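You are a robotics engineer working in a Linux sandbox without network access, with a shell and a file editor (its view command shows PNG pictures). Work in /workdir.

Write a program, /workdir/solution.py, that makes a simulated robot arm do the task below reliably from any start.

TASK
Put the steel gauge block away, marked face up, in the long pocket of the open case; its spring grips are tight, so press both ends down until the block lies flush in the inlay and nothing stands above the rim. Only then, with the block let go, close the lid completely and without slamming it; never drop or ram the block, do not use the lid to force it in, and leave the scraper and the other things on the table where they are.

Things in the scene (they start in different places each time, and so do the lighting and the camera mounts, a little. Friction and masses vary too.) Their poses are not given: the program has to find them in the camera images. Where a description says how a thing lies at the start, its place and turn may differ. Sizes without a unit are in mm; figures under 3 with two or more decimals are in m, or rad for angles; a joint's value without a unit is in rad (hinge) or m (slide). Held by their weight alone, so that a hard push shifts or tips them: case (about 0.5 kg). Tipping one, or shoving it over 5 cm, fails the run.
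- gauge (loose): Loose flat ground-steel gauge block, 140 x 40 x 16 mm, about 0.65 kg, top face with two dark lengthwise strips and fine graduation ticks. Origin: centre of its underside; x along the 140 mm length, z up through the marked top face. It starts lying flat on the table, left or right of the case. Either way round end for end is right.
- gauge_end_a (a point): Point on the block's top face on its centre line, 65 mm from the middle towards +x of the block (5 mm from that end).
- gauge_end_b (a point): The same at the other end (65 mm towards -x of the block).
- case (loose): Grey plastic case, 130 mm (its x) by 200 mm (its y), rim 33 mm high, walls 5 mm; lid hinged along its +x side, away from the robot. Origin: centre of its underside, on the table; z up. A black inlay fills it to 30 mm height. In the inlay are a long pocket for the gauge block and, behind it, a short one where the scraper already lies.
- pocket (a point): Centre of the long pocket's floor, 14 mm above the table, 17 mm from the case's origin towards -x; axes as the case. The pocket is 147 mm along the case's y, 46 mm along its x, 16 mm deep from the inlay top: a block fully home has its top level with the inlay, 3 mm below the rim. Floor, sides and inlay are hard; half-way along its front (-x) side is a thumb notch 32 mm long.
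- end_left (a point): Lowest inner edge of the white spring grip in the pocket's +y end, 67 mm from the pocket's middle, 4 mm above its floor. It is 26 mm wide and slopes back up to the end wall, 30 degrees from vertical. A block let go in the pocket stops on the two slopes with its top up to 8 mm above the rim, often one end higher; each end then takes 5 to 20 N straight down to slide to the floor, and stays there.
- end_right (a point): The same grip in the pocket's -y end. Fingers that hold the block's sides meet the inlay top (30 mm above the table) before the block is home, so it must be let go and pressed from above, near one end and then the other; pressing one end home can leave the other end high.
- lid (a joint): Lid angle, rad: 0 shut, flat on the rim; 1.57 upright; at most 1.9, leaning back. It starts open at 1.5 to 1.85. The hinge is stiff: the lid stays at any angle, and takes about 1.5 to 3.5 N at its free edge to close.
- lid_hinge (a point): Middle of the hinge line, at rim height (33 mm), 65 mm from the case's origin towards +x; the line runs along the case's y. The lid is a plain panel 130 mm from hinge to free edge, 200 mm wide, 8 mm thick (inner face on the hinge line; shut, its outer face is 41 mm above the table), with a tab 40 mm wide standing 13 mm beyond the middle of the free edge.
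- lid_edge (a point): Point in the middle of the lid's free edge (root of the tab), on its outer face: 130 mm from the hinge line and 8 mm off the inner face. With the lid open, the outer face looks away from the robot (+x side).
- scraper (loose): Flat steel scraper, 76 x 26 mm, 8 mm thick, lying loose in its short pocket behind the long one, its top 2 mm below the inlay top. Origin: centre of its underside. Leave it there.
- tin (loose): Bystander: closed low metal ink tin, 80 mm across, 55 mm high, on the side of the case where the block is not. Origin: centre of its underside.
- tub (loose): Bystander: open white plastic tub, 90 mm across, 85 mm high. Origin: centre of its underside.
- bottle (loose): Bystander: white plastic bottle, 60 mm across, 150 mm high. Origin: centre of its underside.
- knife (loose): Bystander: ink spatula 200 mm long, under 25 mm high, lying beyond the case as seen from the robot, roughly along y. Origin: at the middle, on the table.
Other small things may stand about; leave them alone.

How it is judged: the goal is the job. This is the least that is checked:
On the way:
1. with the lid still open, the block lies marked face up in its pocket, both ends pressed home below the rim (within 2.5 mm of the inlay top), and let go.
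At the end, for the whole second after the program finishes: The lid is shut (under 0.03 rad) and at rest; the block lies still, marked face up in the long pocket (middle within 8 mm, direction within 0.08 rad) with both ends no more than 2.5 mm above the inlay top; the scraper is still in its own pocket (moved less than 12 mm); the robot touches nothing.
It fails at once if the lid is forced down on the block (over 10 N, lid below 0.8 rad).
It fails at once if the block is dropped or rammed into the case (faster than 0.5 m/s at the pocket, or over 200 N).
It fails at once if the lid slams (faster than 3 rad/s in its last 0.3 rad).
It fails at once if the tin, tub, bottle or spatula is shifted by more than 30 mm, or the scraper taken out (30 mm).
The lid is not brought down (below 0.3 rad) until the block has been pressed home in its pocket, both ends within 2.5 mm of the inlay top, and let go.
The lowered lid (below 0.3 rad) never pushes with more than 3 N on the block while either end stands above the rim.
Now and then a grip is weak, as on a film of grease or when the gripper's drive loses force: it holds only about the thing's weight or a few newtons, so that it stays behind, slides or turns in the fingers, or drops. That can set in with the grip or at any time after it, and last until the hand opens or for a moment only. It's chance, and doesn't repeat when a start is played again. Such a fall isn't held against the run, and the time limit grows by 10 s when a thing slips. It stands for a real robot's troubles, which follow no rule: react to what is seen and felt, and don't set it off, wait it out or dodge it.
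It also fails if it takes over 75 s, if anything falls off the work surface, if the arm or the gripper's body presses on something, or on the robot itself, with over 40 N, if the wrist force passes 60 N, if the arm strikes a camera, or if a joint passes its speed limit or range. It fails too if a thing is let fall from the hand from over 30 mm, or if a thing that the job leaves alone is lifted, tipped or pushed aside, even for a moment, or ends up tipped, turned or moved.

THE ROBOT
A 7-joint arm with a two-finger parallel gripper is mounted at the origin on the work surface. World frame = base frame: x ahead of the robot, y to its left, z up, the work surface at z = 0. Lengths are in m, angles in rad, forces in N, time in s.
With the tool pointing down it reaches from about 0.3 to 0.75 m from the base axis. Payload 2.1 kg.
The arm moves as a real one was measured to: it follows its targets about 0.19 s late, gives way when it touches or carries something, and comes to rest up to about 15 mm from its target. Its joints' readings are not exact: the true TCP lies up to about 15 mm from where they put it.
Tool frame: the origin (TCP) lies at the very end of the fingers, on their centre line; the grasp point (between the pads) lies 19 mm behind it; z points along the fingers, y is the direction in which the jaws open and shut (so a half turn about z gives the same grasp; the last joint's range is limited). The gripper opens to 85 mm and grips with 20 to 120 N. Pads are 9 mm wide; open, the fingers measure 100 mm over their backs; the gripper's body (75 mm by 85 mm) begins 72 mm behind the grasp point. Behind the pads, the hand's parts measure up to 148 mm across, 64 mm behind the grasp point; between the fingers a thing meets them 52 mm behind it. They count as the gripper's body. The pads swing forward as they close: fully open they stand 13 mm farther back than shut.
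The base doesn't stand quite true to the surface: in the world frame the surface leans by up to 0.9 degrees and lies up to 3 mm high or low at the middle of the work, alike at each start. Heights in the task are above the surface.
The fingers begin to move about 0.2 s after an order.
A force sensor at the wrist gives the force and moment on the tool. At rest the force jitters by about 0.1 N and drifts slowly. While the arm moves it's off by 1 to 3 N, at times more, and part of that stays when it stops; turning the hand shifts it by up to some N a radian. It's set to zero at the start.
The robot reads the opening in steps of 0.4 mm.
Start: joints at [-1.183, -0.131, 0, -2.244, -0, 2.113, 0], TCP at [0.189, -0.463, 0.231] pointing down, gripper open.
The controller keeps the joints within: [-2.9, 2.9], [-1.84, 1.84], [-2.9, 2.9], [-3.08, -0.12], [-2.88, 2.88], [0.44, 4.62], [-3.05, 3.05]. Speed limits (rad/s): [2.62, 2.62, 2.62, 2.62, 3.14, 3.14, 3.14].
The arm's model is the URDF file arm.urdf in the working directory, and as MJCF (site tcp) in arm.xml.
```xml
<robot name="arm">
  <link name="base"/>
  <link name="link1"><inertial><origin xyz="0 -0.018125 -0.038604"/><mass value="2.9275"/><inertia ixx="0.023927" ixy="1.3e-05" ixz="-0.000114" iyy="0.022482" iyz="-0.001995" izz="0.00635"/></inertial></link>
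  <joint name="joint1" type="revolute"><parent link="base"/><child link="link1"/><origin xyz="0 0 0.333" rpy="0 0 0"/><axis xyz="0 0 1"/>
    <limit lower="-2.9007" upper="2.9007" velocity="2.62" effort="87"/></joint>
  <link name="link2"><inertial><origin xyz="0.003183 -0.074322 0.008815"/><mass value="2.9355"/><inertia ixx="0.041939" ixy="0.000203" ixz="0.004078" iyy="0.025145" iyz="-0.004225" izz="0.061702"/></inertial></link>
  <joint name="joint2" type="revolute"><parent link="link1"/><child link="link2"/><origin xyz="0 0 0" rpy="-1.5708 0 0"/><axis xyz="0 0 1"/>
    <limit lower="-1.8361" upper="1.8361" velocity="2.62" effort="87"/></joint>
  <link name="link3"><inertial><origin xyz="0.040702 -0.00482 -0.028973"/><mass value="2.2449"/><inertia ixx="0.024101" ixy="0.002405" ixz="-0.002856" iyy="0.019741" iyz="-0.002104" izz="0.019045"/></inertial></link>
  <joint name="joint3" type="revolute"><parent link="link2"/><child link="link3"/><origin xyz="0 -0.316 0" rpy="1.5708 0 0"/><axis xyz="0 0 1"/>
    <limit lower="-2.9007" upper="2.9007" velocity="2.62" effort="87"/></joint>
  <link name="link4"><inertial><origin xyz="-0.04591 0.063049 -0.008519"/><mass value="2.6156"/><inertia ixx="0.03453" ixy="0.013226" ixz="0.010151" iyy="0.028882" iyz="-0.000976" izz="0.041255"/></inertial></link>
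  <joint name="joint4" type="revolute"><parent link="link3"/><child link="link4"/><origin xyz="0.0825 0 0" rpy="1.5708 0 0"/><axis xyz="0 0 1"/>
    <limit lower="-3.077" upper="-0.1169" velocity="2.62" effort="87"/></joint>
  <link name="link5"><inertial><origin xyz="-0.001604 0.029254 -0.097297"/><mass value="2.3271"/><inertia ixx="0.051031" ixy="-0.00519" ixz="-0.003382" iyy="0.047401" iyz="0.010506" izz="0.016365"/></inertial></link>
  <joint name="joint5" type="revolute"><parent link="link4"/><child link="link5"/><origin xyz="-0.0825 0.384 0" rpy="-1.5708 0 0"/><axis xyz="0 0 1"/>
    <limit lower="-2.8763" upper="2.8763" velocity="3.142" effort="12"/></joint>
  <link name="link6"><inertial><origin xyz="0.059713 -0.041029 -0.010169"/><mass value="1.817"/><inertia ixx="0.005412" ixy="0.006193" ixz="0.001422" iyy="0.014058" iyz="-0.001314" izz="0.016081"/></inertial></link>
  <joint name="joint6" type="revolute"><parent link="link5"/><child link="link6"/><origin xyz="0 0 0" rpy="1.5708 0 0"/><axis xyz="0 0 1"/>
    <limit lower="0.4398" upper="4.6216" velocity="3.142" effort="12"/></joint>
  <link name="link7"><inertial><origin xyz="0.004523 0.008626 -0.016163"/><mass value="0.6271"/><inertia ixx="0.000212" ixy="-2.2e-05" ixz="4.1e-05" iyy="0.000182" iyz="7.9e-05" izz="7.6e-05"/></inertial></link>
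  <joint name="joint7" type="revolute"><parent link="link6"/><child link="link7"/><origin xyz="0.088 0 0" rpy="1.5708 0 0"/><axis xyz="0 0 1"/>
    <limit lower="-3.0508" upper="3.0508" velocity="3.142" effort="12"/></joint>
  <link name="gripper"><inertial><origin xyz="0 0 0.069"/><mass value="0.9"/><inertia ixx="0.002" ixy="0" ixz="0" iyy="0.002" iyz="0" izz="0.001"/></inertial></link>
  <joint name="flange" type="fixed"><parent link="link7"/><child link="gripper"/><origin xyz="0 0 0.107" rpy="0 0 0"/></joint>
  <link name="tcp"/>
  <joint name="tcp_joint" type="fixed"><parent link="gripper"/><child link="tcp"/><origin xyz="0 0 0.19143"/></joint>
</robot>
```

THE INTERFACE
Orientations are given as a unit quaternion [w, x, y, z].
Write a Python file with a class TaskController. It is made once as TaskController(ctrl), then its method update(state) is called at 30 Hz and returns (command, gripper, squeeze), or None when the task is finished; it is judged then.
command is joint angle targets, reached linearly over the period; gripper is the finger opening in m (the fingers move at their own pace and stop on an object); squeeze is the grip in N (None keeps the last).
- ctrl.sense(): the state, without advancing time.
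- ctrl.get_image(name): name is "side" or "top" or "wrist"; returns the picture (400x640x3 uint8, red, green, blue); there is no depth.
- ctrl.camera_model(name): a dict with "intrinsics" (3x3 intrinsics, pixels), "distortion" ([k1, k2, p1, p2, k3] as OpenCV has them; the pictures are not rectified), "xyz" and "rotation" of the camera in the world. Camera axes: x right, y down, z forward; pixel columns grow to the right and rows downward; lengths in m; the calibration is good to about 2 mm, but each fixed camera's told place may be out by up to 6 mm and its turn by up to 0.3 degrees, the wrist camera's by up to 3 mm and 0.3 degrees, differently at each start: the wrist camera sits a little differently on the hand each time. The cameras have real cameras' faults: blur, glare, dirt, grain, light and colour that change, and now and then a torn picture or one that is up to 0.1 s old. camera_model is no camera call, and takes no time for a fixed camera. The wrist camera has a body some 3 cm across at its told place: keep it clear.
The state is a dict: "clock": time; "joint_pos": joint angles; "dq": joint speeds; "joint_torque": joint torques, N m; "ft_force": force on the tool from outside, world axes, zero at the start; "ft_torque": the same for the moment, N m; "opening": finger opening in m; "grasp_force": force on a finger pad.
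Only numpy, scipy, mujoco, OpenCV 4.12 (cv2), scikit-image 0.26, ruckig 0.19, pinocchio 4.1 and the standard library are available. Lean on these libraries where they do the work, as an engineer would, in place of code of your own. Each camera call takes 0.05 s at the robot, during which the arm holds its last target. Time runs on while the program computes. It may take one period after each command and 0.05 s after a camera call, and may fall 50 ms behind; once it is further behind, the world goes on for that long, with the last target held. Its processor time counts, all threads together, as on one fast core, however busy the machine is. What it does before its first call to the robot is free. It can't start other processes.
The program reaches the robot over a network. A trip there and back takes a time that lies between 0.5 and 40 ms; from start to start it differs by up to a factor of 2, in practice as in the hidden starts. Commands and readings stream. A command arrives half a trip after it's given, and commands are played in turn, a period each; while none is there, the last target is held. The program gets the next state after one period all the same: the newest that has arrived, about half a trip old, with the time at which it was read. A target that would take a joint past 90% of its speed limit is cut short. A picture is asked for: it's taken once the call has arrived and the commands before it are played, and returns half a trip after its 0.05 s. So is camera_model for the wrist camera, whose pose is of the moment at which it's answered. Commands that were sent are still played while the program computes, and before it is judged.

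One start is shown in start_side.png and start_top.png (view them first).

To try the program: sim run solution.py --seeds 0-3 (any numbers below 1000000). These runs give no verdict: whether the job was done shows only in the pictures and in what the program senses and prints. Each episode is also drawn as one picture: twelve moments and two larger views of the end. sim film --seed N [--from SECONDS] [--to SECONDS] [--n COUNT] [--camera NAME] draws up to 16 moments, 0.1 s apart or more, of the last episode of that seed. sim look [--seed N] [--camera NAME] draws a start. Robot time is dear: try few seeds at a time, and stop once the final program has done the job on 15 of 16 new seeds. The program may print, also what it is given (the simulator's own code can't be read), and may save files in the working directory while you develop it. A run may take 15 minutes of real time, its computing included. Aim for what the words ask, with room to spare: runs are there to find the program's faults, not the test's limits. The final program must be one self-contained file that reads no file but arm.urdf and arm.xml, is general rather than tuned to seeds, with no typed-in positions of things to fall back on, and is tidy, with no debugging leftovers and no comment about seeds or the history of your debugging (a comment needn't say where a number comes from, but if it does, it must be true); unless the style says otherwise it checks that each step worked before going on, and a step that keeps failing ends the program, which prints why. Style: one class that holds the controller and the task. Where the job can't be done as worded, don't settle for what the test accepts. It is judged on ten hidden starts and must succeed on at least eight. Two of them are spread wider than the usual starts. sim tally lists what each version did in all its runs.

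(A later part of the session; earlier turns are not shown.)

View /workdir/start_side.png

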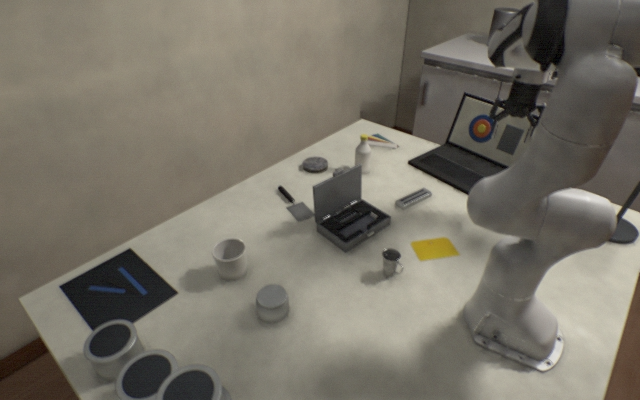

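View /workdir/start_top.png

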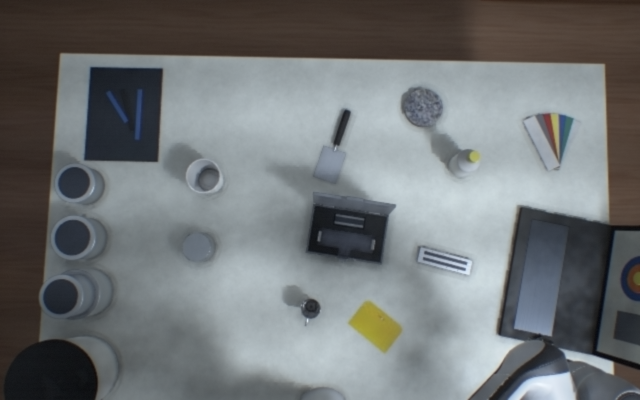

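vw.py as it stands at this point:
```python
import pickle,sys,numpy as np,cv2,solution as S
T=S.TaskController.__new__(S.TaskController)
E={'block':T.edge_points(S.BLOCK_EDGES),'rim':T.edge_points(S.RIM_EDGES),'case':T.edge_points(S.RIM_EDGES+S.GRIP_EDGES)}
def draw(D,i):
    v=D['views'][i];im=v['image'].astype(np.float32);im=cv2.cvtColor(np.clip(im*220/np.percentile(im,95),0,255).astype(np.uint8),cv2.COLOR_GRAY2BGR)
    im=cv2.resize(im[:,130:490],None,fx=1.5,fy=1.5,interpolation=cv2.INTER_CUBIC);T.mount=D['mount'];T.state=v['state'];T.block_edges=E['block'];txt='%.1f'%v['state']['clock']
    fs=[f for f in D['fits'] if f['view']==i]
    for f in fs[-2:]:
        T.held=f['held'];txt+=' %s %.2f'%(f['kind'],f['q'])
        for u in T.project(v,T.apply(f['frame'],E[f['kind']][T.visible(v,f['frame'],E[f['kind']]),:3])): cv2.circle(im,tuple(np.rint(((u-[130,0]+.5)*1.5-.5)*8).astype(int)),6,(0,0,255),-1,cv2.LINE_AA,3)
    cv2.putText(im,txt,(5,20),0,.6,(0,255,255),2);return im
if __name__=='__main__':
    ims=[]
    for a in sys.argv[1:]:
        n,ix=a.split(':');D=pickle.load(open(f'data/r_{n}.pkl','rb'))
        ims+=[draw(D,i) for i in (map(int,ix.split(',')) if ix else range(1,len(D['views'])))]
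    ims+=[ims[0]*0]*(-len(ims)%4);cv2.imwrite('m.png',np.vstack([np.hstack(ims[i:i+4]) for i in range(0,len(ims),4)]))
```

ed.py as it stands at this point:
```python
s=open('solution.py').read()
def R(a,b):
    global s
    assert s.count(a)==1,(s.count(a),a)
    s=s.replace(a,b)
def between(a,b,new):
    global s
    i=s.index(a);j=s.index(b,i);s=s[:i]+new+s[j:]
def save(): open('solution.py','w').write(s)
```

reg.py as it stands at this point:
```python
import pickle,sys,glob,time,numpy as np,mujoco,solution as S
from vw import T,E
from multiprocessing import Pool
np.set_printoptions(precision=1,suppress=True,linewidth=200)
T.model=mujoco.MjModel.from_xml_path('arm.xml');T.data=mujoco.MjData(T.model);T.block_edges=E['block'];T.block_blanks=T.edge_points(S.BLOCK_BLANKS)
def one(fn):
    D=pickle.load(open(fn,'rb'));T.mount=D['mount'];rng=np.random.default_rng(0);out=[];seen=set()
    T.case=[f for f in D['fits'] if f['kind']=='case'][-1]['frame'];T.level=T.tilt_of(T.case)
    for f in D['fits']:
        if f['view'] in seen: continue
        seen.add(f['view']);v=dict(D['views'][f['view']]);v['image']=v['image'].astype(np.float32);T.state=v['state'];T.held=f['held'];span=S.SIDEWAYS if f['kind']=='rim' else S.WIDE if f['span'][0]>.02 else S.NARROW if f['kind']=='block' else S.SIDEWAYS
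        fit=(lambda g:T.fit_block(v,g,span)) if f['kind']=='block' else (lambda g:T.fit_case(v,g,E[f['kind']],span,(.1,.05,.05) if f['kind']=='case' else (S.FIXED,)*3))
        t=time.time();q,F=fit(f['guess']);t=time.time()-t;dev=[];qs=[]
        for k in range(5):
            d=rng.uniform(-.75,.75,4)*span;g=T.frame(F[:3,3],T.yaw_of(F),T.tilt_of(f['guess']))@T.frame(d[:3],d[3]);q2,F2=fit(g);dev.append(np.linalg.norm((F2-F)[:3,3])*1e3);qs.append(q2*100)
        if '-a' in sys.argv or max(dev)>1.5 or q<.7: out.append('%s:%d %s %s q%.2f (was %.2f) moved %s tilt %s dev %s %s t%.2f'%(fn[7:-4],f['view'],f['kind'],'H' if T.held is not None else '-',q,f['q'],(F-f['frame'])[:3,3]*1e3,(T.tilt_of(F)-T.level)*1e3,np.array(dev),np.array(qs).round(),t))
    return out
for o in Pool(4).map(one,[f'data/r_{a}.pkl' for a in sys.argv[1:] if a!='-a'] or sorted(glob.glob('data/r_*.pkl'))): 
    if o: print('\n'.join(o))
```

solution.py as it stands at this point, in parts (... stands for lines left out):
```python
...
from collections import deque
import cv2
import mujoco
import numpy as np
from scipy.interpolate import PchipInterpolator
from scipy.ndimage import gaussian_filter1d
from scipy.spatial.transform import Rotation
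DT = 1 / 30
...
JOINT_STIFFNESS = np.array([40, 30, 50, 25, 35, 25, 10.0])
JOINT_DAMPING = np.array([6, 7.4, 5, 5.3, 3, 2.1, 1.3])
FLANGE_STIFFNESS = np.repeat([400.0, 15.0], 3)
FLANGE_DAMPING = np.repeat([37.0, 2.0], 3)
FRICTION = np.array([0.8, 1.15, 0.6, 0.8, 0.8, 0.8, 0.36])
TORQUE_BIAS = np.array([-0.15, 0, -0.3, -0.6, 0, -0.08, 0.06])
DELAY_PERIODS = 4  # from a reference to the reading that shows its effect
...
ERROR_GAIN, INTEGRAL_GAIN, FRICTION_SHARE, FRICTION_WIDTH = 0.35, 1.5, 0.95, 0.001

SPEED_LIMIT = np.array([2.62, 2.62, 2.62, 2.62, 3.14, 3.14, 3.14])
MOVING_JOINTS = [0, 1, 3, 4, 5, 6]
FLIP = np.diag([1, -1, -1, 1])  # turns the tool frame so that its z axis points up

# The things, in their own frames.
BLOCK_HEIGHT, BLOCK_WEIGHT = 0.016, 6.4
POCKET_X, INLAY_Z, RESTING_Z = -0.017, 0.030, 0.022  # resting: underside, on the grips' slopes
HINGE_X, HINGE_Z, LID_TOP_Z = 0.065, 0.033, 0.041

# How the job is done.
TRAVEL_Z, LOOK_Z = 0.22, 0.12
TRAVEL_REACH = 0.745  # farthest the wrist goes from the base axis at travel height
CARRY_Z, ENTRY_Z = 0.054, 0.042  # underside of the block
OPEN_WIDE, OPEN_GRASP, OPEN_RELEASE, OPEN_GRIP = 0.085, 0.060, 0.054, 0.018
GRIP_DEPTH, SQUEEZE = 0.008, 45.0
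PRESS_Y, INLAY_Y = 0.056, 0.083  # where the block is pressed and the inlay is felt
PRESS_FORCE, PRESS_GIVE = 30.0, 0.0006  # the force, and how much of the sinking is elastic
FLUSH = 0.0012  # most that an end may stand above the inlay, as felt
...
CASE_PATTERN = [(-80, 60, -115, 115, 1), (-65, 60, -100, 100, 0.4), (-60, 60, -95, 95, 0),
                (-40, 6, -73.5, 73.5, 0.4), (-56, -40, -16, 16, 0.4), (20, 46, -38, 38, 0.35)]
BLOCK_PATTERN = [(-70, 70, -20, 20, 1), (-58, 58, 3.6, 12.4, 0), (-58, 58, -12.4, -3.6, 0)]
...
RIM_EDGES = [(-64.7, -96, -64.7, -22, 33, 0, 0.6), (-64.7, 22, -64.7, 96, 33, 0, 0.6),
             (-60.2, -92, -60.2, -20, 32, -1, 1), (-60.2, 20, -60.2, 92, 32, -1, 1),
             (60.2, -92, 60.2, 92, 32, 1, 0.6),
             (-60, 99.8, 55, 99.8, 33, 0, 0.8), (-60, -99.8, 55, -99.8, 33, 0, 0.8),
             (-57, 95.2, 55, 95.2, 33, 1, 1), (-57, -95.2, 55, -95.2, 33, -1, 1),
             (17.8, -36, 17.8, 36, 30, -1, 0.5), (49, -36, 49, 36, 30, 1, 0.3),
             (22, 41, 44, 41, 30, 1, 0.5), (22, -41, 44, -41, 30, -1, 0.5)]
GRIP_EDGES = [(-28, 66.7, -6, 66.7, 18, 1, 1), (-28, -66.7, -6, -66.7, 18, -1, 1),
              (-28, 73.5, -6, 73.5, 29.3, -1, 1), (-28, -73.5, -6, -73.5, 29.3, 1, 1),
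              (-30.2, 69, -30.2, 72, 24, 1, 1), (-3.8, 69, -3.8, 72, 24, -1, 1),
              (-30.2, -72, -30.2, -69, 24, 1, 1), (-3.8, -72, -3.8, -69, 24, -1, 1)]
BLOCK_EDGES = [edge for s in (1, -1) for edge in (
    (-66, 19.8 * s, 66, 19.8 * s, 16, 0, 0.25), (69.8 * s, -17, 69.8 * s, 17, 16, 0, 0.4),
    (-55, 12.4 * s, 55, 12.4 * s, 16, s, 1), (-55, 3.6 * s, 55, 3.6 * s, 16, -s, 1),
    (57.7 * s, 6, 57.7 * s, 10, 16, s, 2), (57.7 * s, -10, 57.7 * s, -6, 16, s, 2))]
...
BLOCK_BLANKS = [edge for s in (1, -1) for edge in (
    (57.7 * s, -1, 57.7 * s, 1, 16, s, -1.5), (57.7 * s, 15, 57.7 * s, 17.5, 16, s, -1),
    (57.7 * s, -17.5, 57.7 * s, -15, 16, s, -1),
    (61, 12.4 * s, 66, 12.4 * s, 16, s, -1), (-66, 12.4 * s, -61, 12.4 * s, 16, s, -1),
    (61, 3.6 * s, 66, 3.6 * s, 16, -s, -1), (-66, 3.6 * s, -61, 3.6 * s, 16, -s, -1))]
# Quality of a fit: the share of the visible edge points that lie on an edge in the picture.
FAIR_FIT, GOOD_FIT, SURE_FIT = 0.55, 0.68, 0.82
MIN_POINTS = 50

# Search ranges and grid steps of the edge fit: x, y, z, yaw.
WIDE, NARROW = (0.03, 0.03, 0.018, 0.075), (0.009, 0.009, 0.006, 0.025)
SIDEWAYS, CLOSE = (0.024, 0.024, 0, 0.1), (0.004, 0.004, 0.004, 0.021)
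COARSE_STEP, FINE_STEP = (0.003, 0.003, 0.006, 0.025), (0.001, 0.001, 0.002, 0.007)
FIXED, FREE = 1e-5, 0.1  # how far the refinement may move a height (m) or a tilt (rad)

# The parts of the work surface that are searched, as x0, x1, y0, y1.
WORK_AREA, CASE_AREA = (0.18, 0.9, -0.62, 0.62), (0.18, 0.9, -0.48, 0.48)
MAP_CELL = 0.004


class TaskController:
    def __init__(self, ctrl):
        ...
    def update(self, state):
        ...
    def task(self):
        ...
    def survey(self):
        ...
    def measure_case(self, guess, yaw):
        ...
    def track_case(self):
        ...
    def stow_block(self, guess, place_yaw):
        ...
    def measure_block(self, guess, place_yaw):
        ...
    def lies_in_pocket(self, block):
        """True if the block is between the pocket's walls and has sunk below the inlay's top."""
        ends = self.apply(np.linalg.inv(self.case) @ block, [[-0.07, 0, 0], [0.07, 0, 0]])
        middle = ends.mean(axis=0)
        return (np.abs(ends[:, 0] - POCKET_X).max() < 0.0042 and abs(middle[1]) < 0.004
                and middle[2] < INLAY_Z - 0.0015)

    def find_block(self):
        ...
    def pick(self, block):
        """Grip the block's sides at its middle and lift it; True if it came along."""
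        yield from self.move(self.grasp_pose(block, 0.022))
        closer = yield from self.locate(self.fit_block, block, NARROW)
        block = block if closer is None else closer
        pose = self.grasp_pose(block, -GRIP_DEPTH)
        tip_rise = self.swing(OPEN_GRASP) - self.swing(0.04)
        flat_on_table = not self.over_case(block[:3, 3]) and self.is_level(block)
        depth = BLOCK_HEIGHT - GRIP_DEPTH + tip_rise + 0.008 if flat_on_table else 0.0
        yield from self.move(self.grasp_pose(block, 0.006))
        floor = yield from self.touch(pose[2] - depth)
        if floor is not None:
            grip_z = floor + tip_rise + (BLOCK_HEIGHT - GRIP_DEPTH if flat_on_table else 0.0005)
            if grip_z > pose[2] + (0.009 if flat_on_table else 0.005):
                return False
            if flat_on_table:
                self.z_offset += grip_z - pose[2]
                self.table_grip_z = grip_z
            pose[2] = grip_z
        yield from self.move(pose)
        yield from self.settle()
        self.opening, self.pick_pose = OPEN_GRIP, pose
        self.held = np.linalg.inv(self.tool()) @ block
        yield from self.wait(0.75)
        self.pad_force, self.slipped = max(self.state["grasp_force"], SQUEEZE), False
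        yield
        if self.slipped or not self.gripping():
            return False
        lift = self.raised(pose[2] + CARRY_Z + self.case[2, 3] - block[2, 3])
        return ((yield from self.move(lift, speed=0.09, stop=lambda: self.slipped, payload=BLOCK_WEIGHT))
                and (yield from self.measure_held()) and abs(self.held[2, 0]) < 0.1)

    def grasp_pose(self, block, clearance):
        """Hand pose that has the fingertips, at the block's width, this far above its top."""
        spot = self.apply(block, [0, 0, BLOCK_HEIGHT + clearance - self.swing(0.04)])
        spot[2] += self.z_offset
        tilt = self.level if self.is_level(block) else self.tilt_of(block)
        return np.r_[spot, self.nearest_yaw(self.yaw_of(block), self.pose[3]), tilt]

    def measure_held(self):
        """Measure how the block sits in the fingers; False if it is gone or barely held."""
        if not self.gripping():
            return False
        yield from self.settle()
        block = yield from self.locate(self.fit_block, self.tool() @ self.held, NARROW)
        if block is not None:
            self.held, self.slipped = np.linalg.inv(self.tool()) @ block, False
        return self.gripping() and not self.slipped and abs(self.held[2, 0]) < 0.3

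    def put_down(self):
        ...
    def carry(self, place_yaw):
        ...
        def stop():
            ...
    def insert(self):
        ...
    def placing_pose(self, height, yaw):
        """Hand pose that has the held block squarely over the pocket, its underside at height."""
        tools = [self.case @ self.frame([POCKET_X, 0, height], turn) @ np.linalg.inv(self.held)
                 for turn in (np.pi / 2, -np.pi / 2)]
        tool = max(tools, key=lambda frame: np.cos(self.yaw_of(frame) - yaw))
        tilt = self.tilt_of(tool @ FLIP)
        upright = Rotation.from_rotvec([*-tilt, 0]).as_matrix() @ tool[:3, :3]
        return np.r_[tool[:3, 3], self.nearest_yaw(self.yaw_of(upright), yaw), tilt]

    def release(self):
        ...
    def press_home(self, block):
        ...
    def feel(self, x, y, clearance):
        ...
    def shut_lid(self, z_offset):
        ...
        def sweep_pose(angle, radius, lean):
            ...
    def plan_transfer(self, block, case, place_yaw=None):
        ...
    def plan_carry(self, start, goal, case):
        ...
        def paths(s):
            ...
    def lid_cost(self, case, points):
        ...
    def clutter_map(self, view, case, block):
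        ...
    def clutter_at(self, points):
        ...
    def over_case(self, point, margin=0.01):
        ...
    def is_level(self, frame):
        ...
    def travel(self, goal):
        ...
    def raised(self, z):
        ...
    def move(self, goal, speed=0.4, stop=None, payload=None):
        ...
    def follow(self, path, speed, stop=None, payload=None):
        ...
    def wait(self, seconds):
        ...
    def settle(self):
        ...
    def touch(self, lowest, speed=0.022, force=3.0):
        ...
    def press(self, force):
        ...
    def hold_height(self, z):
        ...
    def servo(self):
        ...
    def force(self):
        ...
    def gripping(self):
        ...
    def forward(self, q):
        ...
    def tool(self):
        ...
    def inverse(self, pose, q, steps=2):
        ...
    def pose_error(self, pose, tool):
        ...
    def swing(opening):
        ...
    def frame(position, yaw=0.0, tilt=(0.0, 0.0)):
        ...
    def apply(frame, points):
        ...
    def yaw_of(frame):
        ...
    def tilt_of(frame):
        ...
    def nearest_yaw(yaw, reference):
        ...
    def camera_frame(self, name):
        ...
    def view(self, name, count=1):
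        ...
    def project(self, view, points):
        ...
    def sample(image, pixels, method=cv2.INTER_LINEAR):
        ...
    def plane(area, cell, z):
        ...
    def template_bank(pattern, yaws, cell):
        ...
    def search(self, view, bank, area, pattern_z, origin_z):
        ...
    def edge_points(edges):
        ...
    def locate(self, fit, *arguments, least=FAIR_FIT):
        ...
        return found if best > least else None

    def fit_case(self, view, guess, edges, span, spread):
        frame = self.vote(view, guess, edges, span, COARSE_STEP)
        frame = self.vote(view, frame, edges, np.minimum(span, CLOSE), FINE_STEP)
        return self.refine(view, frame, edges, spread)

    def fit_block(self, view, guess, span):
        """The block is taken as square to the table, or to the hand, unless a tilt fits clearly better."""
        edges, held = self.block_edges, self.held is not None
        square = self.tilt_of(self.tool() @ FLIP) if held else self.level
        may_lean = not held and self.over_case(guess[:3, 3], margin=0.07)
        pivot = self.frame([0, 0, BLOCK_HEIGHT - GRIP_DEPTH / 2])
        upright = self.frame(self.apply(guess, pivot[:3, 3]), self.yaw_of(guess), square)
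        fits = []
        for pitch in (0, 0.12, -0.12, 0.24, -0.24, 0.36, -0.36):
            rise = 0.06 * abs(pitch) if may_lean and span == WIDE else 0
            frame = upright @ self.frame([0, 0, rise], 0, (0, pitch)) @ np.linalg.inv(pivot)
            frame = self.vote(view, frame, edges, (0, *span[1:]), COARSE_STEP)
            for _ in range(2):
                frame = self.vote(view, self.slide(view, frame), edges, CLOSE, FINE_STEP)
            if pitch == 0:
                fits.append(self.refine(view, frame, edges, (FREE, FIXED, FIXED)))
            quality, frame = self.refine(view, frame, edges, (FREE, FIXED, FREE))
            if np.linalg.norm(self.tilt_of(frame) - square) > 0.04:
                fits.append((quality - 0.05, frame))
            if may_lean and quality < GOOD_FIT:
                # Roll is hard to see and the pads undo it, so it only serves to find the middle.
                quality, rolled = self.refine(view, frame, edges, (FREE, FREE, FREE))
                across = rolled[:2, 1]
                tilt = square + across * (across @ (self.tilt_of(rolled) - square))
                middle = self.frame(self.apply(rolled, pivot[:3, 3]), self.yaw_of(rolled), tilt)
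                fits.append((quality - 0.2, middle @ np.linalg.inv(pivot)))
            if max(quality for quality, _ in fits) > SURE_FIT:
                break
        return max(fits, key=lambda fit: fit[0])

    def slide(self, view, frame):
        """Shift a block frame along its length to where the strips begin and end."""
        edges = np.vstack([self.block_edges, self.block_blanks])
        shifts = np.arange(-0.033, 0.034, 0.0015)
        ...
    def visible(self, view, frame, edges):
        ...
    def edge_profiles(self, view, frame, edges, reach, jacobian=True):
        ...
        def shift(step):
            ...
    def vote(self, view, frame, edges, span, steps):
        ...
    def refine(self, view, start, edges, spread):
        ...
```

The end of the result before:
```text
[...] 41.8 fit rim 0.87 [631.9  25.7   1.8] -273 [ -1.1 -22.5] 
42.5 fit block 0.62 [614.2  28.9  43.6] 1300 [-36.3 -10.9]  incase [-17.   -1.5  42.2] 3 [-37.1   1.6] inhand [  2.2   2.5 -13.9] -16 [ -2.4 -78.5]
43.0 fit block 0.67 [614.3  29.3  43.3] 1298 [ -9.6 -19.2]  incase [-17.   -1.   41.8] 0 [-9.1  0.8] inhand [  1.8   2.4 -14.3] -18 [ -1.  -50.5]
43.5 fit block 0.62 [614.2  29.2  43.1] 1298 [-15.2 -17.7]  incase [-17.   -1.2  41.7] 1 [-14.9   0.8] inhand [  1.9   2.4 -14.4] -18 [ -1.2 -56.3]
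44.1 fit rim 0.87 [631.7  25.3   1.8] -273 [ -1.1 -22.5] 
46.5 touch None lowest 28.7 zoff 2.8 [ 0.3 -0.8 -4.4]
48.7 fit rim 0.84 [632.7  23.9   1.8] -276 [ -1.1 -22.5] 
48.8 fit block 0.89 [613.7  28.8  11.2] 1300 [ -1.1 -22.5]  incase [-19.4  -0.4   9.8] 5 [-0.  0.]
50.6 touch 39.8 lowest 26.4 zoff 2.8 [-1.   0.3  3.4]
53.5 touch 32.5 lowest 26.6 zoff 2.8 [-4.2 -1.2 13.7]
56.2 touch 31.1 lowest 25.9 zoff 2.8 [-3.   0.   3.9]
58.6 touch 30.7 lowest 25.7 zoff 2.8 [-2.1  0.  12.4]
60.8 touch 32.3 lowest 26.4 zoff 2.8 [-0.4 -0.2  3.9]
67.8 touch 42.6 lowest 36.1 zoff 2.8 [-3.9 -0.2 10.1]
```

```bash
cd /workdir; python - <<'E'
import pickle
D=pickle.load(open('data/r_4513_-58.pkl','rb'));print([(f['view'],f['kind'],round(float(f['q']),2)) for f in D['fits']])
E
python vw.py 4513_-58:4,9,11,12,22,25,30 4568_-37:10; cp m.png m2.png;  python vw.py 4513_-58:-1,-2 4384_-154:14,15
```

View /workdir/m2.png

```text
[(1, 'case', 0.87), (2, 'block', 0.97), (3, 'block', 0.95), (4, 'block', 0.93), (5, 'rim', 0.85), (7, 'rim', 0.78), (8, 'rim', 0.8), (9, 'block', 0.8), (10, 'block', 0.82), (11, 'block', 0.81), (12, 'block', 0.78), (13, 'rim', 0.81), (14, 'rim', 0.85), (15, 'block', 0.87), (16, 'block', 0.79), (17, 'block', 0.79), (18, 'rim', 0.84), (19, 'block', 0.83), (20, 'block', 0.65), (21, 'block', 0.64), (22, 'block', 0.78), (23, 'block', 0.78), (24, 'block', 0.74), (25, 'block', 0.79), (26, 'block', 0.71), (27, 'rim', 0.84), (28, 'block', 0.58), (29, 'block', 0.66), (30, 'block', 0.69), (31, 'rim', 0.87), (32, 'block', 0.62), (33, 'block', 0.67), (34, 'block', 0.62), (35, 'rim', 0.87), (36, 'rim', 0.84), (37, 'block', 0.89)]
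```

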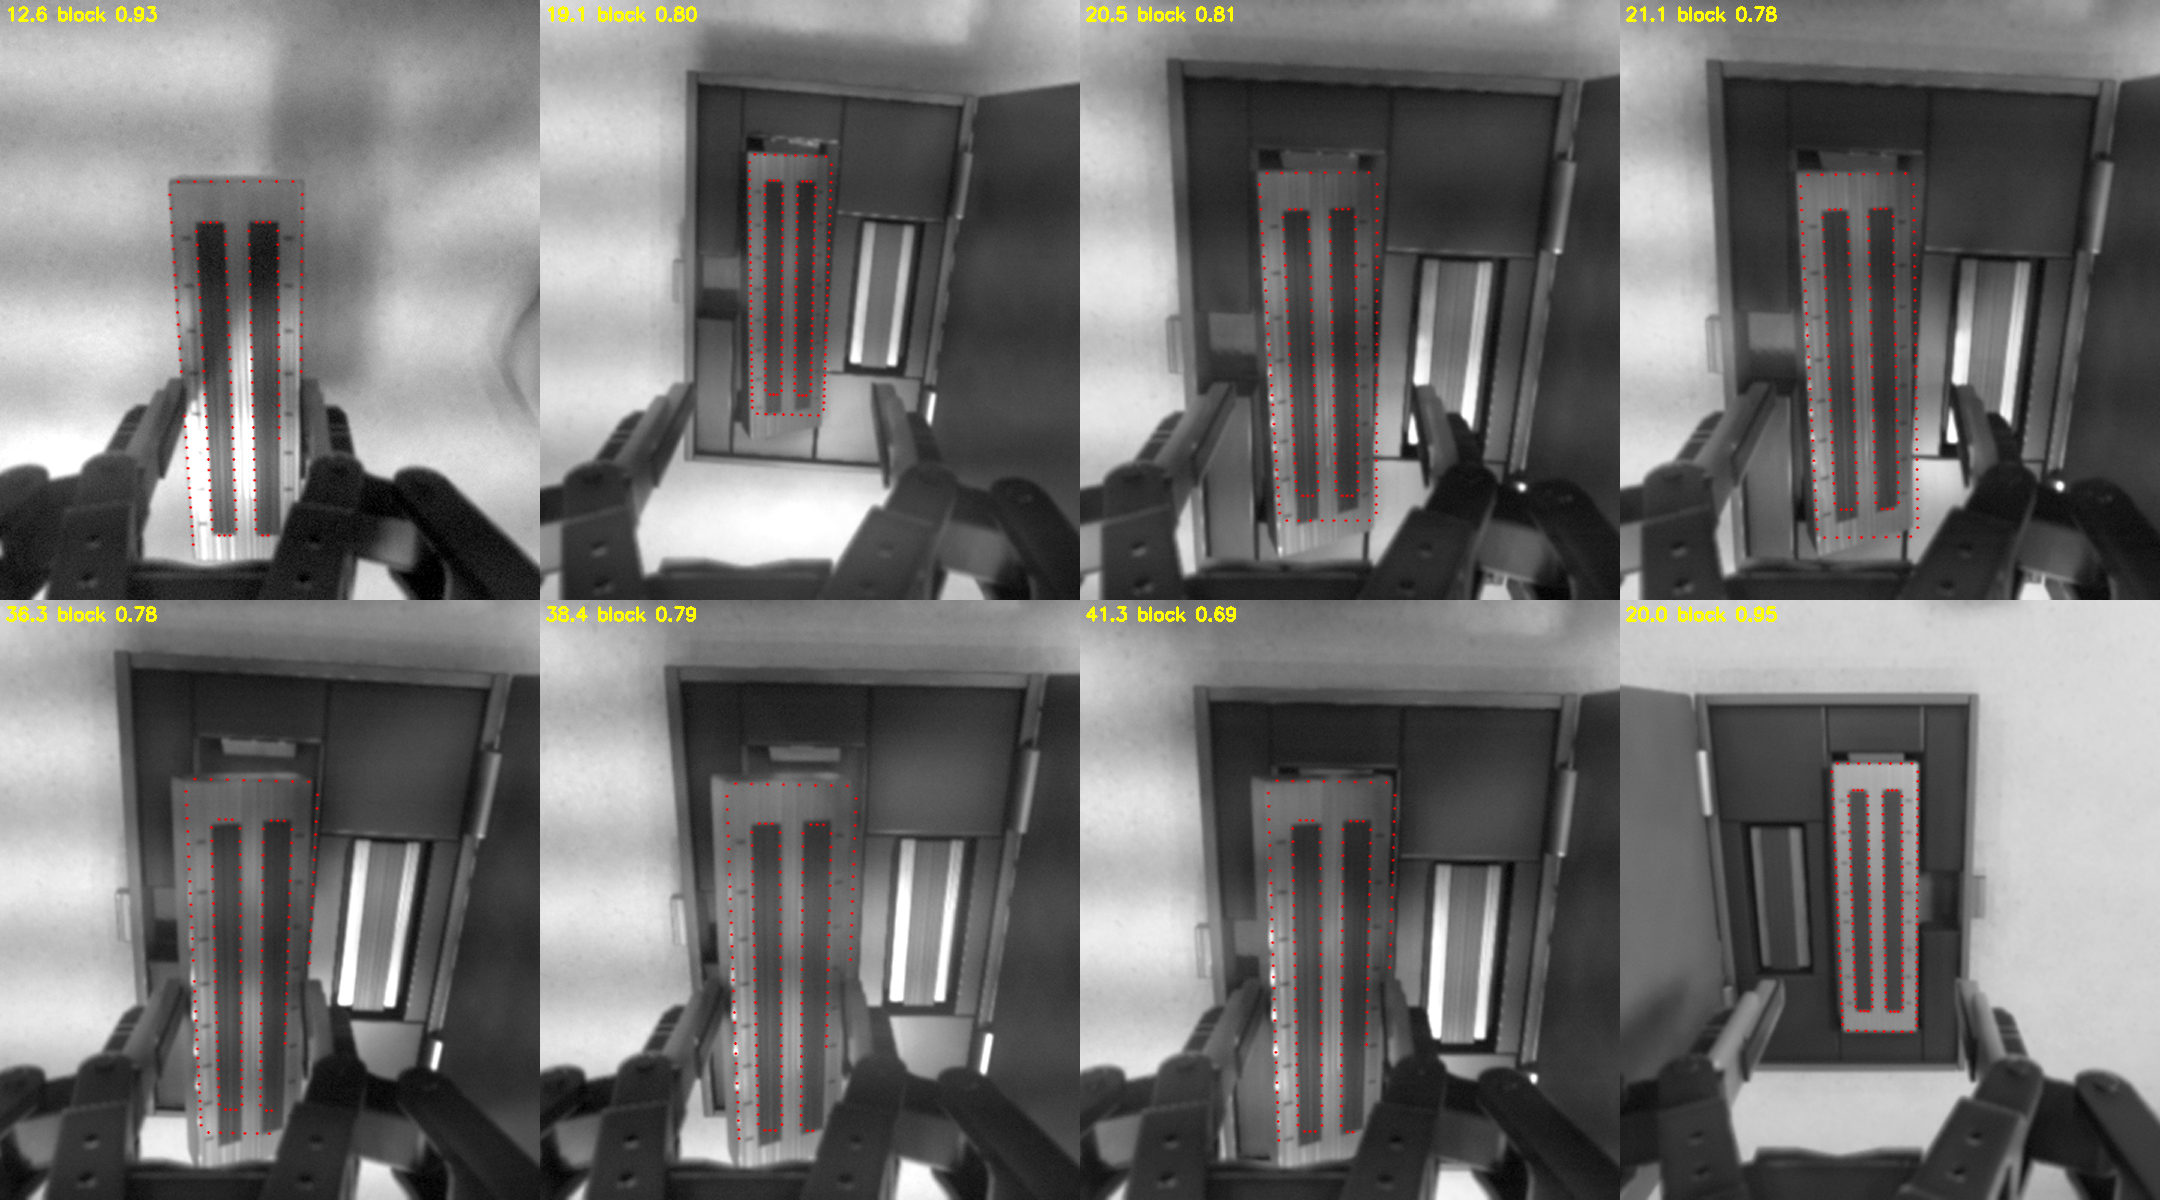

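```bash
cd /workdir; python - <<'E'
from ed import *
between("    def fit_block","    def slide",'''    def fit_block(self, view, guess, span):
        """The block is taken as square to the table, or to the hand, unless a tilt fits clearly better."""
        edges, held = self.block_edges, self.held is not None
        square = self.tilt_of(self.tool() @ FLIP) if held else self.level
        near_case = not held and self.over_case(guess[:3, 3], margin=0.07)
        upright = self.frame(self.apply(guess, BLOCK_MIDDLE), self.yaw_of(guess), square)
        tilts = [(0, 0)] + (BLOCK_TILTS if held or near_case else [])
        guessed_tilt = self.tilt_of(np.linalg.inv(upright) @ guess)
        if np.linalg.norm(guessed_tilt) > 0.04:
            tilts.insert(0, guessed_tilt)
        undisturbed = held and not self.slipped and self.is_level(self.frame([0, 0, 0], 0, self.pick_pose[4:]))
        enough = GOOD_FIT if undisturbed and len(tilts) == len(BLOCK_TILTS) + 1 else SURE_FIT + 0.05
        fits = []
        for tilt in tilts:
            rise = 0.05 * abs(tilt[1]) if near_case and span == WIDE else 0
            frame = upright @ self.frame([0, 0, rise], 0, tilt) @ self.frame(-BLOCK_MIDDLE)
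            frame = self.vote(view, frame, edges, (0, *span[1:]), COARSE_STEP)
            for fine_span in (DEEP, CLOSE):
                frame = self.vote(view, self.slide(view, frame), edges, fine_span, FINE_STEP)
            if not any(tilt):
                fits.append(self.refine(view, frame, edges, (FREE, FIXED, FIXED)))
            quality, frame = self.refine(view, frame, edges, (FREE, FREE if tilt[0] else FIXED, FREE))
            if np.linalg.norm(self.tilt_of(frame) - square) > 0.04:
                fits.append((quality - 0.05, frame))
            if any(quality > enough for quality, _ in fits):
                break
        return max(fits, key=lambda fit: fit[0])

''')
R('''        undisturbed = held and not self.slipped and self.is_level(self.frame([0, 0, 0], 0, self.pick_pose[4:]))
        enough = GOOD_FIT if undisturbed and len(tilts) == len(BLOCK_TILTS) + 1 else SURE_FIT + 0.05
''','''        enough = GOOD_FIT if held and not self.slipped and not any(tilts[0]) else SURE_FIT + 0.05
''')
R("SIDEWAYS, CLOSE = (0.024, 0.024, 0, 0.1), (0.004, 0.004, 0.004, 0.021)","SIDEWAYS, DEEP = (0.024, 0.024, 0, 0.1), (0.008, 0.003, 0.014, 0.014)\nCLOSE = (0.004, 0.004, 0.004, 0.021)")
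R("FIXED, FREE = ","# Roll and pitch that are tried for a block that has slipped or lies on the case.\nBLOCK_TILTS = [(0, 0.12), (0, -0.12), (0.3, 0), (-0.3, 0), (0.3, 0.12), (-0.3, 0.12), (0.3, -0.12),\n               (-0.3, -0.12), (0, 0.26), (0, -0.26), (0, 0.4), (0, -0.4)]\nFIXED, FREE = ")
R("BLOCK_HEIGHT, BLOCK_WEIGHT = 0.016, 6.4\n","BLOCK_HEIGHT, BLOCK_WEIGHT = 0.016, 6.4\nBLOCK_MIDDLE = np.array([0, 0, BLOCK_HEIGHT / 2])\n")
R('''        yield from self.move(self.grasp_pose(block, 0.022))
        closer = yield from self.locate(self.fit_block, block, NARROW)
        block = block if closer is None else closer
        pose = self.grasp_pose(block, -GRIP_DEPTH)
''','''        yield from self.move(self.grasp_pose(block, 0.022))
        closer = yield from self.locate(self.fit_block, block, NARROW)
        block = block if closer is None else closer
        _, dip = self.unrolled(block, self.level)
        pose = self.grasp_pose(block, -GRIP_DEPTH - dip)
''')
R("self.grasp_pose(block, 0.006))","self.grasp_pose(block, 0.006 + dip))")
R("(0.009 if flat_on_table else 0.005)","(0.009 if flat_on_table else 0.005 + dip)")
R("self.raised(pose[2] + CARRY_Z + self.case[2, 3] - block[2, 3])","self.raised(pose[2] + CARRY_Z + dip + self.case[2, 3] - block[2, 3])")
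R('''this far above its top."""
''','''this far above its top."""
        block, _ = self.unrolled(block, self.level)
''')
R('''    def measure_held(self):''','''    def unrolled(self, block, square):
        """The block turned about its long axis to the tilt square, and how far an edge dipped.

        The hand never follows a block's roll, as that could lean it into the lid.
        """
        across, lean = block[:2, 1], self.tilt_of(block) - square
        pitch = across * (across @ lean) / (across @ across)
        middle = self.frame(self.apply(block, BLOCK_MIDDLE), self.yaw_of(block), square + pitch)
        return middle @ self.frame(-BLOCK_MIDDLE), 0.02 * np.linalg.norm(lean - pitch)

    def measure_held(self):''')
R('''        tools = [self.case @ self.frame([POCKET_X, 0, height], turn) @ np.linalg.inv(self.held)
''','''        held, dip = self.unrolled(FLIP @ self.held, np.zeros(2))
        tools = [self.case @ self.frame([POCKET_X, 0, height + dip], turn) @ np.linalg.inv(FLIP @ held)
''')
R('''        ends = self.apply(np.linalg.inv(self.case) @ block, [[-0.07, 0, 0], [0.07, 0, 0]])''','''        block, dip = self.unrolled(block, self.level)
        ends = self.apply(np.linalg.inv(self.case) @ block, [[-0.07, 0, 0], [0.07, 0, 0]])''')
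R("and middle[2] < INLAY_Z - 0.0015)","and middle[2] + dip < INLAY_Z - 0.0015)")
save()
s=open('reg.py').read().replace("T.held=f['held'];","T.held=f['held'];T.slipped=False;").replace("(T.tilt_of(F)-T.level)*1e3","T.tilt_of(np.linalg.inv(T.frame([0,0,0],T.yaw_of(F),T.level))@F)*1e3").replace("q<.7:","q<.8 or np.linalg.norm((F-f['frame'])[:3,3])>.002:");open('reg.py','w').write(s)
E
OMP_NUM_THREADS=1 python reg.py | cut -c1-170
```

```text
4188_-112:2 block - q0.98 (was 0.83) moved [-13.5  -7.3  -3.4] tilt [-0.  0.] dev [0. 0. 0. 0. 0.] [98. 98. 98. 98. 98.] t0.08
4188_-112:3 block - q0.97 (was 0.81) moved [-13.3  -7.2  -1.5] tilt [-0.  0.] dev [0. 0. 0. 0. 0.] [97. 97. 97. 97. 97.] t0.08
4188_-112:4 block H q0.94 (was 0.89) moved [-3.9 -1.7  3.2] tilt [-1.5 -1.2] dev [0. 0. 0. 0. 0.] [94. 95. 95. 95. 95.] t0.08
4248_-63:7 block - q0.92 (was 0.92) moved [-1.2 -0.5  2.4] tilt [146.7 -13.2] dev [2.4 2.4 2.4 2.4 2.3] [91. 91. 91. 91. 91.] t0.27
4252_58:6 rim H q0.79 (was 0.79) moved [-0.  0. -0.] tilt [ 0. -0.] dev [0. 0. 0. 0. 0.] [80. 79. 79. 79. 79.] t0.02
4252_58:8 rim H q0.79 (was 0.79) moved [ 0. -0.  0.] tilt [ 0. -0.] dev [0. 0. 0. 0. 0.] [77. 79. 77. 77. 79.] t0.01
4271_138:14 block - q0.95 (was 0.95) moved [0.1 0.  0.1] tilt [  -0.3 -110.9] dev [0.8 2.9 0.  0.  0. ] [95. 88. 95. 95. 95.] t0.07
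4277_139:2 block - q0.95 (was 0.83) moved [-3.4 15.8 -4.3] tilt [0. 0.] dev [0. 0. 0. 0. 0.] [95. 95. 95. 95. 95.] t0.09
4277_139:3 block - q0.94 (was 0.69) moved [-6.5 29.8 -2. ] tilt [0. 0.] dev [0. 0. 0. 0. 0.] [94. 94. 94. 94. 94.] t0.08
4277_139:4 block H q0.90 (was 0.71) moved [-6.3 29.2 -2.5] tilt [-0.2  0.1] dev [0.  0.  5.8 0.  0. ] [90. 92. 90. 93. 89.] t0.07
4277_139:17 block - q0.99 (was 1.00) moved [ 0.7  0.7 -2.3] tilt [0. 0.] dev [0. 0. 0. 0. 0.] [99. 99. 99. 99. 99.] t0.07
4287_-208:7 block H q0.73 (was 0.73) moved [-0.  0. -0.] tilt [-0.7  0.5] dev [0.  0.1 0.1 0.  0. ] [73. 71. 71. 73. 73.] t0.07
4287_-208:11 block H q0.70 (was 0.70) moved [-0. -0. -0.] tilt [-0.8  0.8] dev [0.  0.1 0.1 0.  0.1] [71. 71. 71. 70. 71.] t0.06
4287_-208:13 block H q0.64 (was 0.64) moved [-2.   1.4 -2.1] tilt [121.3 -60.1] dev [0.1 3.2 0.1 0.1 0. ] [64. 63. 66. 66. 64.] t0.79
4292_188:2 block - q0.94 (was 0.95) moved [-1.   0.4  2.9] tilt [0. 0.] dev [0. 0. 0. 0. 0.] [93. 93. 93. 93. 93.] t0.08
4292_188:7 block H q0.74 (was 0.75) moved [ 0.  0. -0.] tilt [-1.9 -0.3] dev [0. 0. 0. 0. 0.] [75. 75. 76. 74. 75.] t0.06
4292_188:9 rim - q0.78 (was 0.76) moved [ 0.   0.  -0.4] tilt [ 0. -0.] dev [0. 0. 0. 0. 0.] [79. 78. 78. 79. 78.] t0.02
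4373_86:5 rim - q0.70 (was 0.70) moved [-0.  0. -0.] tilt [-0. -0.] dev [0. 0. 0. 0. 0.] [66. 66. 68. 67. 70.] t0.03
4373_86:8 rim - q0.52 (was 0.52) moved [ 0. -0.  0.] tilt [-0. -0.] dev [26.6  0.   0.   0.   0. ] [51. 53. 51. 51. 51.] t0.02
4373_86:9 rim - q0.53 (was 0.55) moved [-0.  0. -0.] tilt [-0. -0.] dev [ 0.   0.   0.   0.  21.4] [55. 54. 54. 54. 54.] t0.02
4373_86:10 rim - q0.52 (was 0.54) moved [ 0. -0.  0.] tilt [-0. -0.] dev [21.8 21.8 21.8  0.   0. ] [53. 54. 54. 52. 54.] t0.02
4373_86:11 block - q1.00 (was 1.00) moved [-0.  0.  0.] tilt [ 0. -0.] dev [0.  0.  0.  3.9 0. ] [100. 100. 100.  95. 100.] t0.07
4384_-154:2 block - q0.96 (was 0.96) moved [-0.  0. -0.] tilt [-0. -0.] dev [16.1  0.   0.   0.   0. ] [87. 96. 96. 96. 96.] t0.08
4384_-154:6 rim H q0.85 (was 0.85) moved [ 0. -0.  0.] tilt [-0.  0.] dev [0.  0.  0.  4.8 4.7] [85. 85. 85. 80. 80.] t0.02
4384_-154:14 block - q0.88 (was 0.88) moved [-0.  0. -0.] tilt [0. 0.] dev [4.5 0.  4.5 0.  0. ] [94. 88. 93. 89. 88.] t0.07
4384_-154:15 block - q0.92 (was 0.83) moved [-3.7  1.2  2.9] tilt [260.7  -5.2] dev [0. 0. 0. 0. 0.] [92. 92. 92. 92. 92.] t0.28
4384_-154:17 block H q0.87 (was 0.85) moved [-1.6  0.9 -0.5] tilt [105.9 -31.4] dev [0.1 1.6 1.6 1.6 1.6] [87. 88. 88. 88. 88.] t0.06
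4384_-154:19 block H q0.90 (was 0.82) moved [-2.8  1.4  0.6] tilt [201.3 -37.3] dev [0.  1.5 1.6 0.  0. ] [90. 89. 89. 89. 90.] t0.06
4422_20:2 block - q0.99 (was 0.83) moved [ 1.6 19.2 -0.5] tilt [-0.  0.] dev [ 0.   0.   0.  16.1  0. ] [99. 99. 99. 72. 99.] t0.07
4422_20:3 block - q0.99 (was 0.82) moved [ 1.5 18.1 -0.8] tilt [-0.  0.] dev [0.7 0.7 0.7 0.7 0.7] [99. 99. 99. 99. 99.] t0.15
4422_20:4 block H q0.94 (was 0.77) moved [ 1.3 18.6 -0.4] tilt [-0.7 -0.4] dev [0.  0.1 0.  0.  0. ] [93. 94. 94. 94. 93.] t0.06
4422_20:5 block H q0.91 (was 0.82) moved [-0.8 12.3 -0. ] tilt [13.8 15. ] dev [0. 0. 0. 0. 0.] [92. 92. 91. 91. 92.] t0.06
4422_20:12 block - q1.00 (was 1.00) moved [ 0.1  1.2 -3.3] tilt [-0.  0.] dev [0.  0.  0.  3.8 0. ] [100. 100. 100.  95. 100.] t0.08
4489_15:12 block - q1.00 (was 1.00) moved [-0. -0.  0.] tilt [-0.  0.] dev [0.  0.  0.  4.8 0. ] [100. 100. 100.  95. 100.] t0.07
4497_104:4 block - q0.99 (was 0.99) moved [-0. -0.  0.] tilt [0. 0.] dev [16.  0.  0.  0.  0.] [79. 99. 99. 99. 99.] t0.07
4513_-58:7 rim - q0.78 (was 0.78) moved [ 0. -0.  0.] tilt [ 0. -0.] dev [0. 0. 0. 0. 0.] [78. 79. 78. 78. 79.] t0.02
4513_-58:9 block - q0.92 (was 0.80) moved [-5.5  1.3 18.1] tilt [411.9  64.6] dev [0.1 0.  0.1 0.  0.1] [91. 92. 91. 92. 91.] t0.28
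4513_-58:10 block - q0.90 (was 0.82) moved [-5.5  1.2 17.4] tilt [404.4  71.2] dev [0. 0. 0. 0. 0.] [90. 90. 90. 90. 90.] t0.28
4513_-58:11 block - q0.89 (was 0.81) moved [-5.5  1.2 11.3] tilt [415.4  58.1] dev [0.  0.  0.  0.1 0. ] [89. 89. 89. 89. 89.] t0.45
4513_-58:12 block - q0.89 (was 0.78) moved [-5.1  3.5  9.4] tilt [415.6  56.8] dev [0.  0.  0.3 0.  0.4] [89. 89. 90. 89. 91.] t0.39
4513_-58:15 block - q0.91 (was 0.87) moved [-5.5  1.2 17. ] tilt [409.8  69.1] dev [0.7 0.8 0.6 0.6 0.6] [91. 91. 91. 91. 91.] t0.40
4513_-58:16 block - q0.90 (was 0.79) moved [-5.1  3.5  9.5] tilt [415.5  56.9] dev [11.  0. 11. 11.  0.] [89. 91. 88. 89. 91.] t0.39
4513_-58:17 block - q0.90 (was 0.79) moved [-5.1  3.5  9.4] tilt [416.8  56.4] dev [0.2 0.  0.3 0.  0. ] [90. 90. 90. 90. 90.] t0.36
4513_-58:19 block - q0.87 (was 0.83) moved [-4.4  3.1  8.9] tilt [342.5  22.2] dev [7.4 6.8 7.5 7.5 6.8] [91. 91. 91. 91. 91.] t0.24
4513_-58:20 block - q0.91 (was 0.65) moved [-4.2  4.   7.2] tilt [418.9  52.5] dev [0.  0.  0.  0.  0.3] [90. 91. 91. 91. 91.] t0.33
4513_-58:21 block - q0.91 (was 0.64) moved [-4.1  4.   5.7] tilt [420.1  52.5] dev [0.  0.  0.3 0.  0. ] [90. 91. 91. 90. 91.] t0.43
4513_-58:22 block H q0.78 (was 0.78) moved [-0. -0.  0.] tilt [ 4.9 13.4] dev [ 0.1 13.2  0.   0.   0.1] [69. 91. 78. 72. 72.] t0.17
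4513_-58:23 block H q0.69 (was 0.78) moved [-0.2 -1.2  0.9] tilt [ 6.3 49.9] dev [ 5.3  0.1 12.2 12.2 12.2] [72. 69. 91. 91. 91.] t0.16
4513_-58:24 block H q0.90 (was 0.74) moved [-4.6  5.7  6.8] tilt [399.6  72.1] dev [0. 0. 0. 0. 0.] [90. 90. 90. 90. 90.] t0.29
4513_-58:25 block H q0.90 (was 0.79) moved [-4.8  4.6  8.3] tilt [402.5  69.4] dev [0. 0. 0. 0. 0.] [90. 90. 90. 90. 90.] t0.34
4513_-58:26 block H q0.90 (was 0.71) moved [-4.6  5.7  6.9] tilt [401.5  68.2] dev [0. 0. 0. 0. 0.] [90. 90. 90. 90. 90.] t0.31
4513_-58:28 block H q0.91 (was 0.58) moved [-4.5  5.9  9.4] tilt [408.5 -22.7] dev [0. 0. 0. 0. 0.] [91. 91. 91. 91. 92.] t0.24
4513_-58:29 block H q0.90 (was 0.66) moved [-4.8  5.2  7.8] tilt [405.8 -20.5] dev [0. 0. 0. 0. 0.] [90. 91. 91. 91. 90.] t0.22
4513_-58:30 block H q0.91 (was 0.69) moved [-5.1  3.7  9.3] tilt [406.4 -21.4] dev [ 0.  11.2  0.   0.   0. ] [91. 69. 91. 91. 91.] t0.24
4513_-58:32 block H q0.91 (was 0.62) moved [-4.7  5.1  9.2] tilt [406.7 -58.9] dev [0. 0. 0. 0. 0.] [91. 91. 91. 91. 91.] t0.30
4513_-58:33 block H q0.91 (was 0.67) moved [-4.9  4.7  9.8] tilt [411.7 -62. ] dev [0. 0. 0. 0. 0.] [91. 91. 91. 90. 91.] t0.28
4513_-58:34 block H q0.91 (was 0.62) moved [-4.8  4.9 10. ] tilt [412.6 -61.6] dev [0. 0. 0. 0. 0.] [91. 91. 90. 91. 90.] t0.28
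4521_-10:4 block H q0.90 (was 0.89) moved [-0. -0. -0.] tilt [-0.9 -2.6] dev [0.  0.  2.3 0.  2.2] [90. 90. 89. 90. 88.] t0.07
4548_-121:6 rim H q0.83 (was 0.87) moved [ 0.  -0.   0.3] tilt [ 0. -0.] dev [0.  0.  0.  0.  4.7] [84. 84. 83. 84. 64.] t0.02
4557_138:5 rim - q0.80 (was 0.80) moved [0. 0. 0.] tilt [-0. -0.] dev [0. 0. 0. 0. 0.] [80. 80. 80. 80. 80.] t0.03
4557_138:9 block H q0.98 (was 0.98) moved [-0. -0.  0.] tilt [0.4 1.1] dev [0.  0.  2.2 0.  0. ] [98. 98. 99. 98. 98.] t0.06
```

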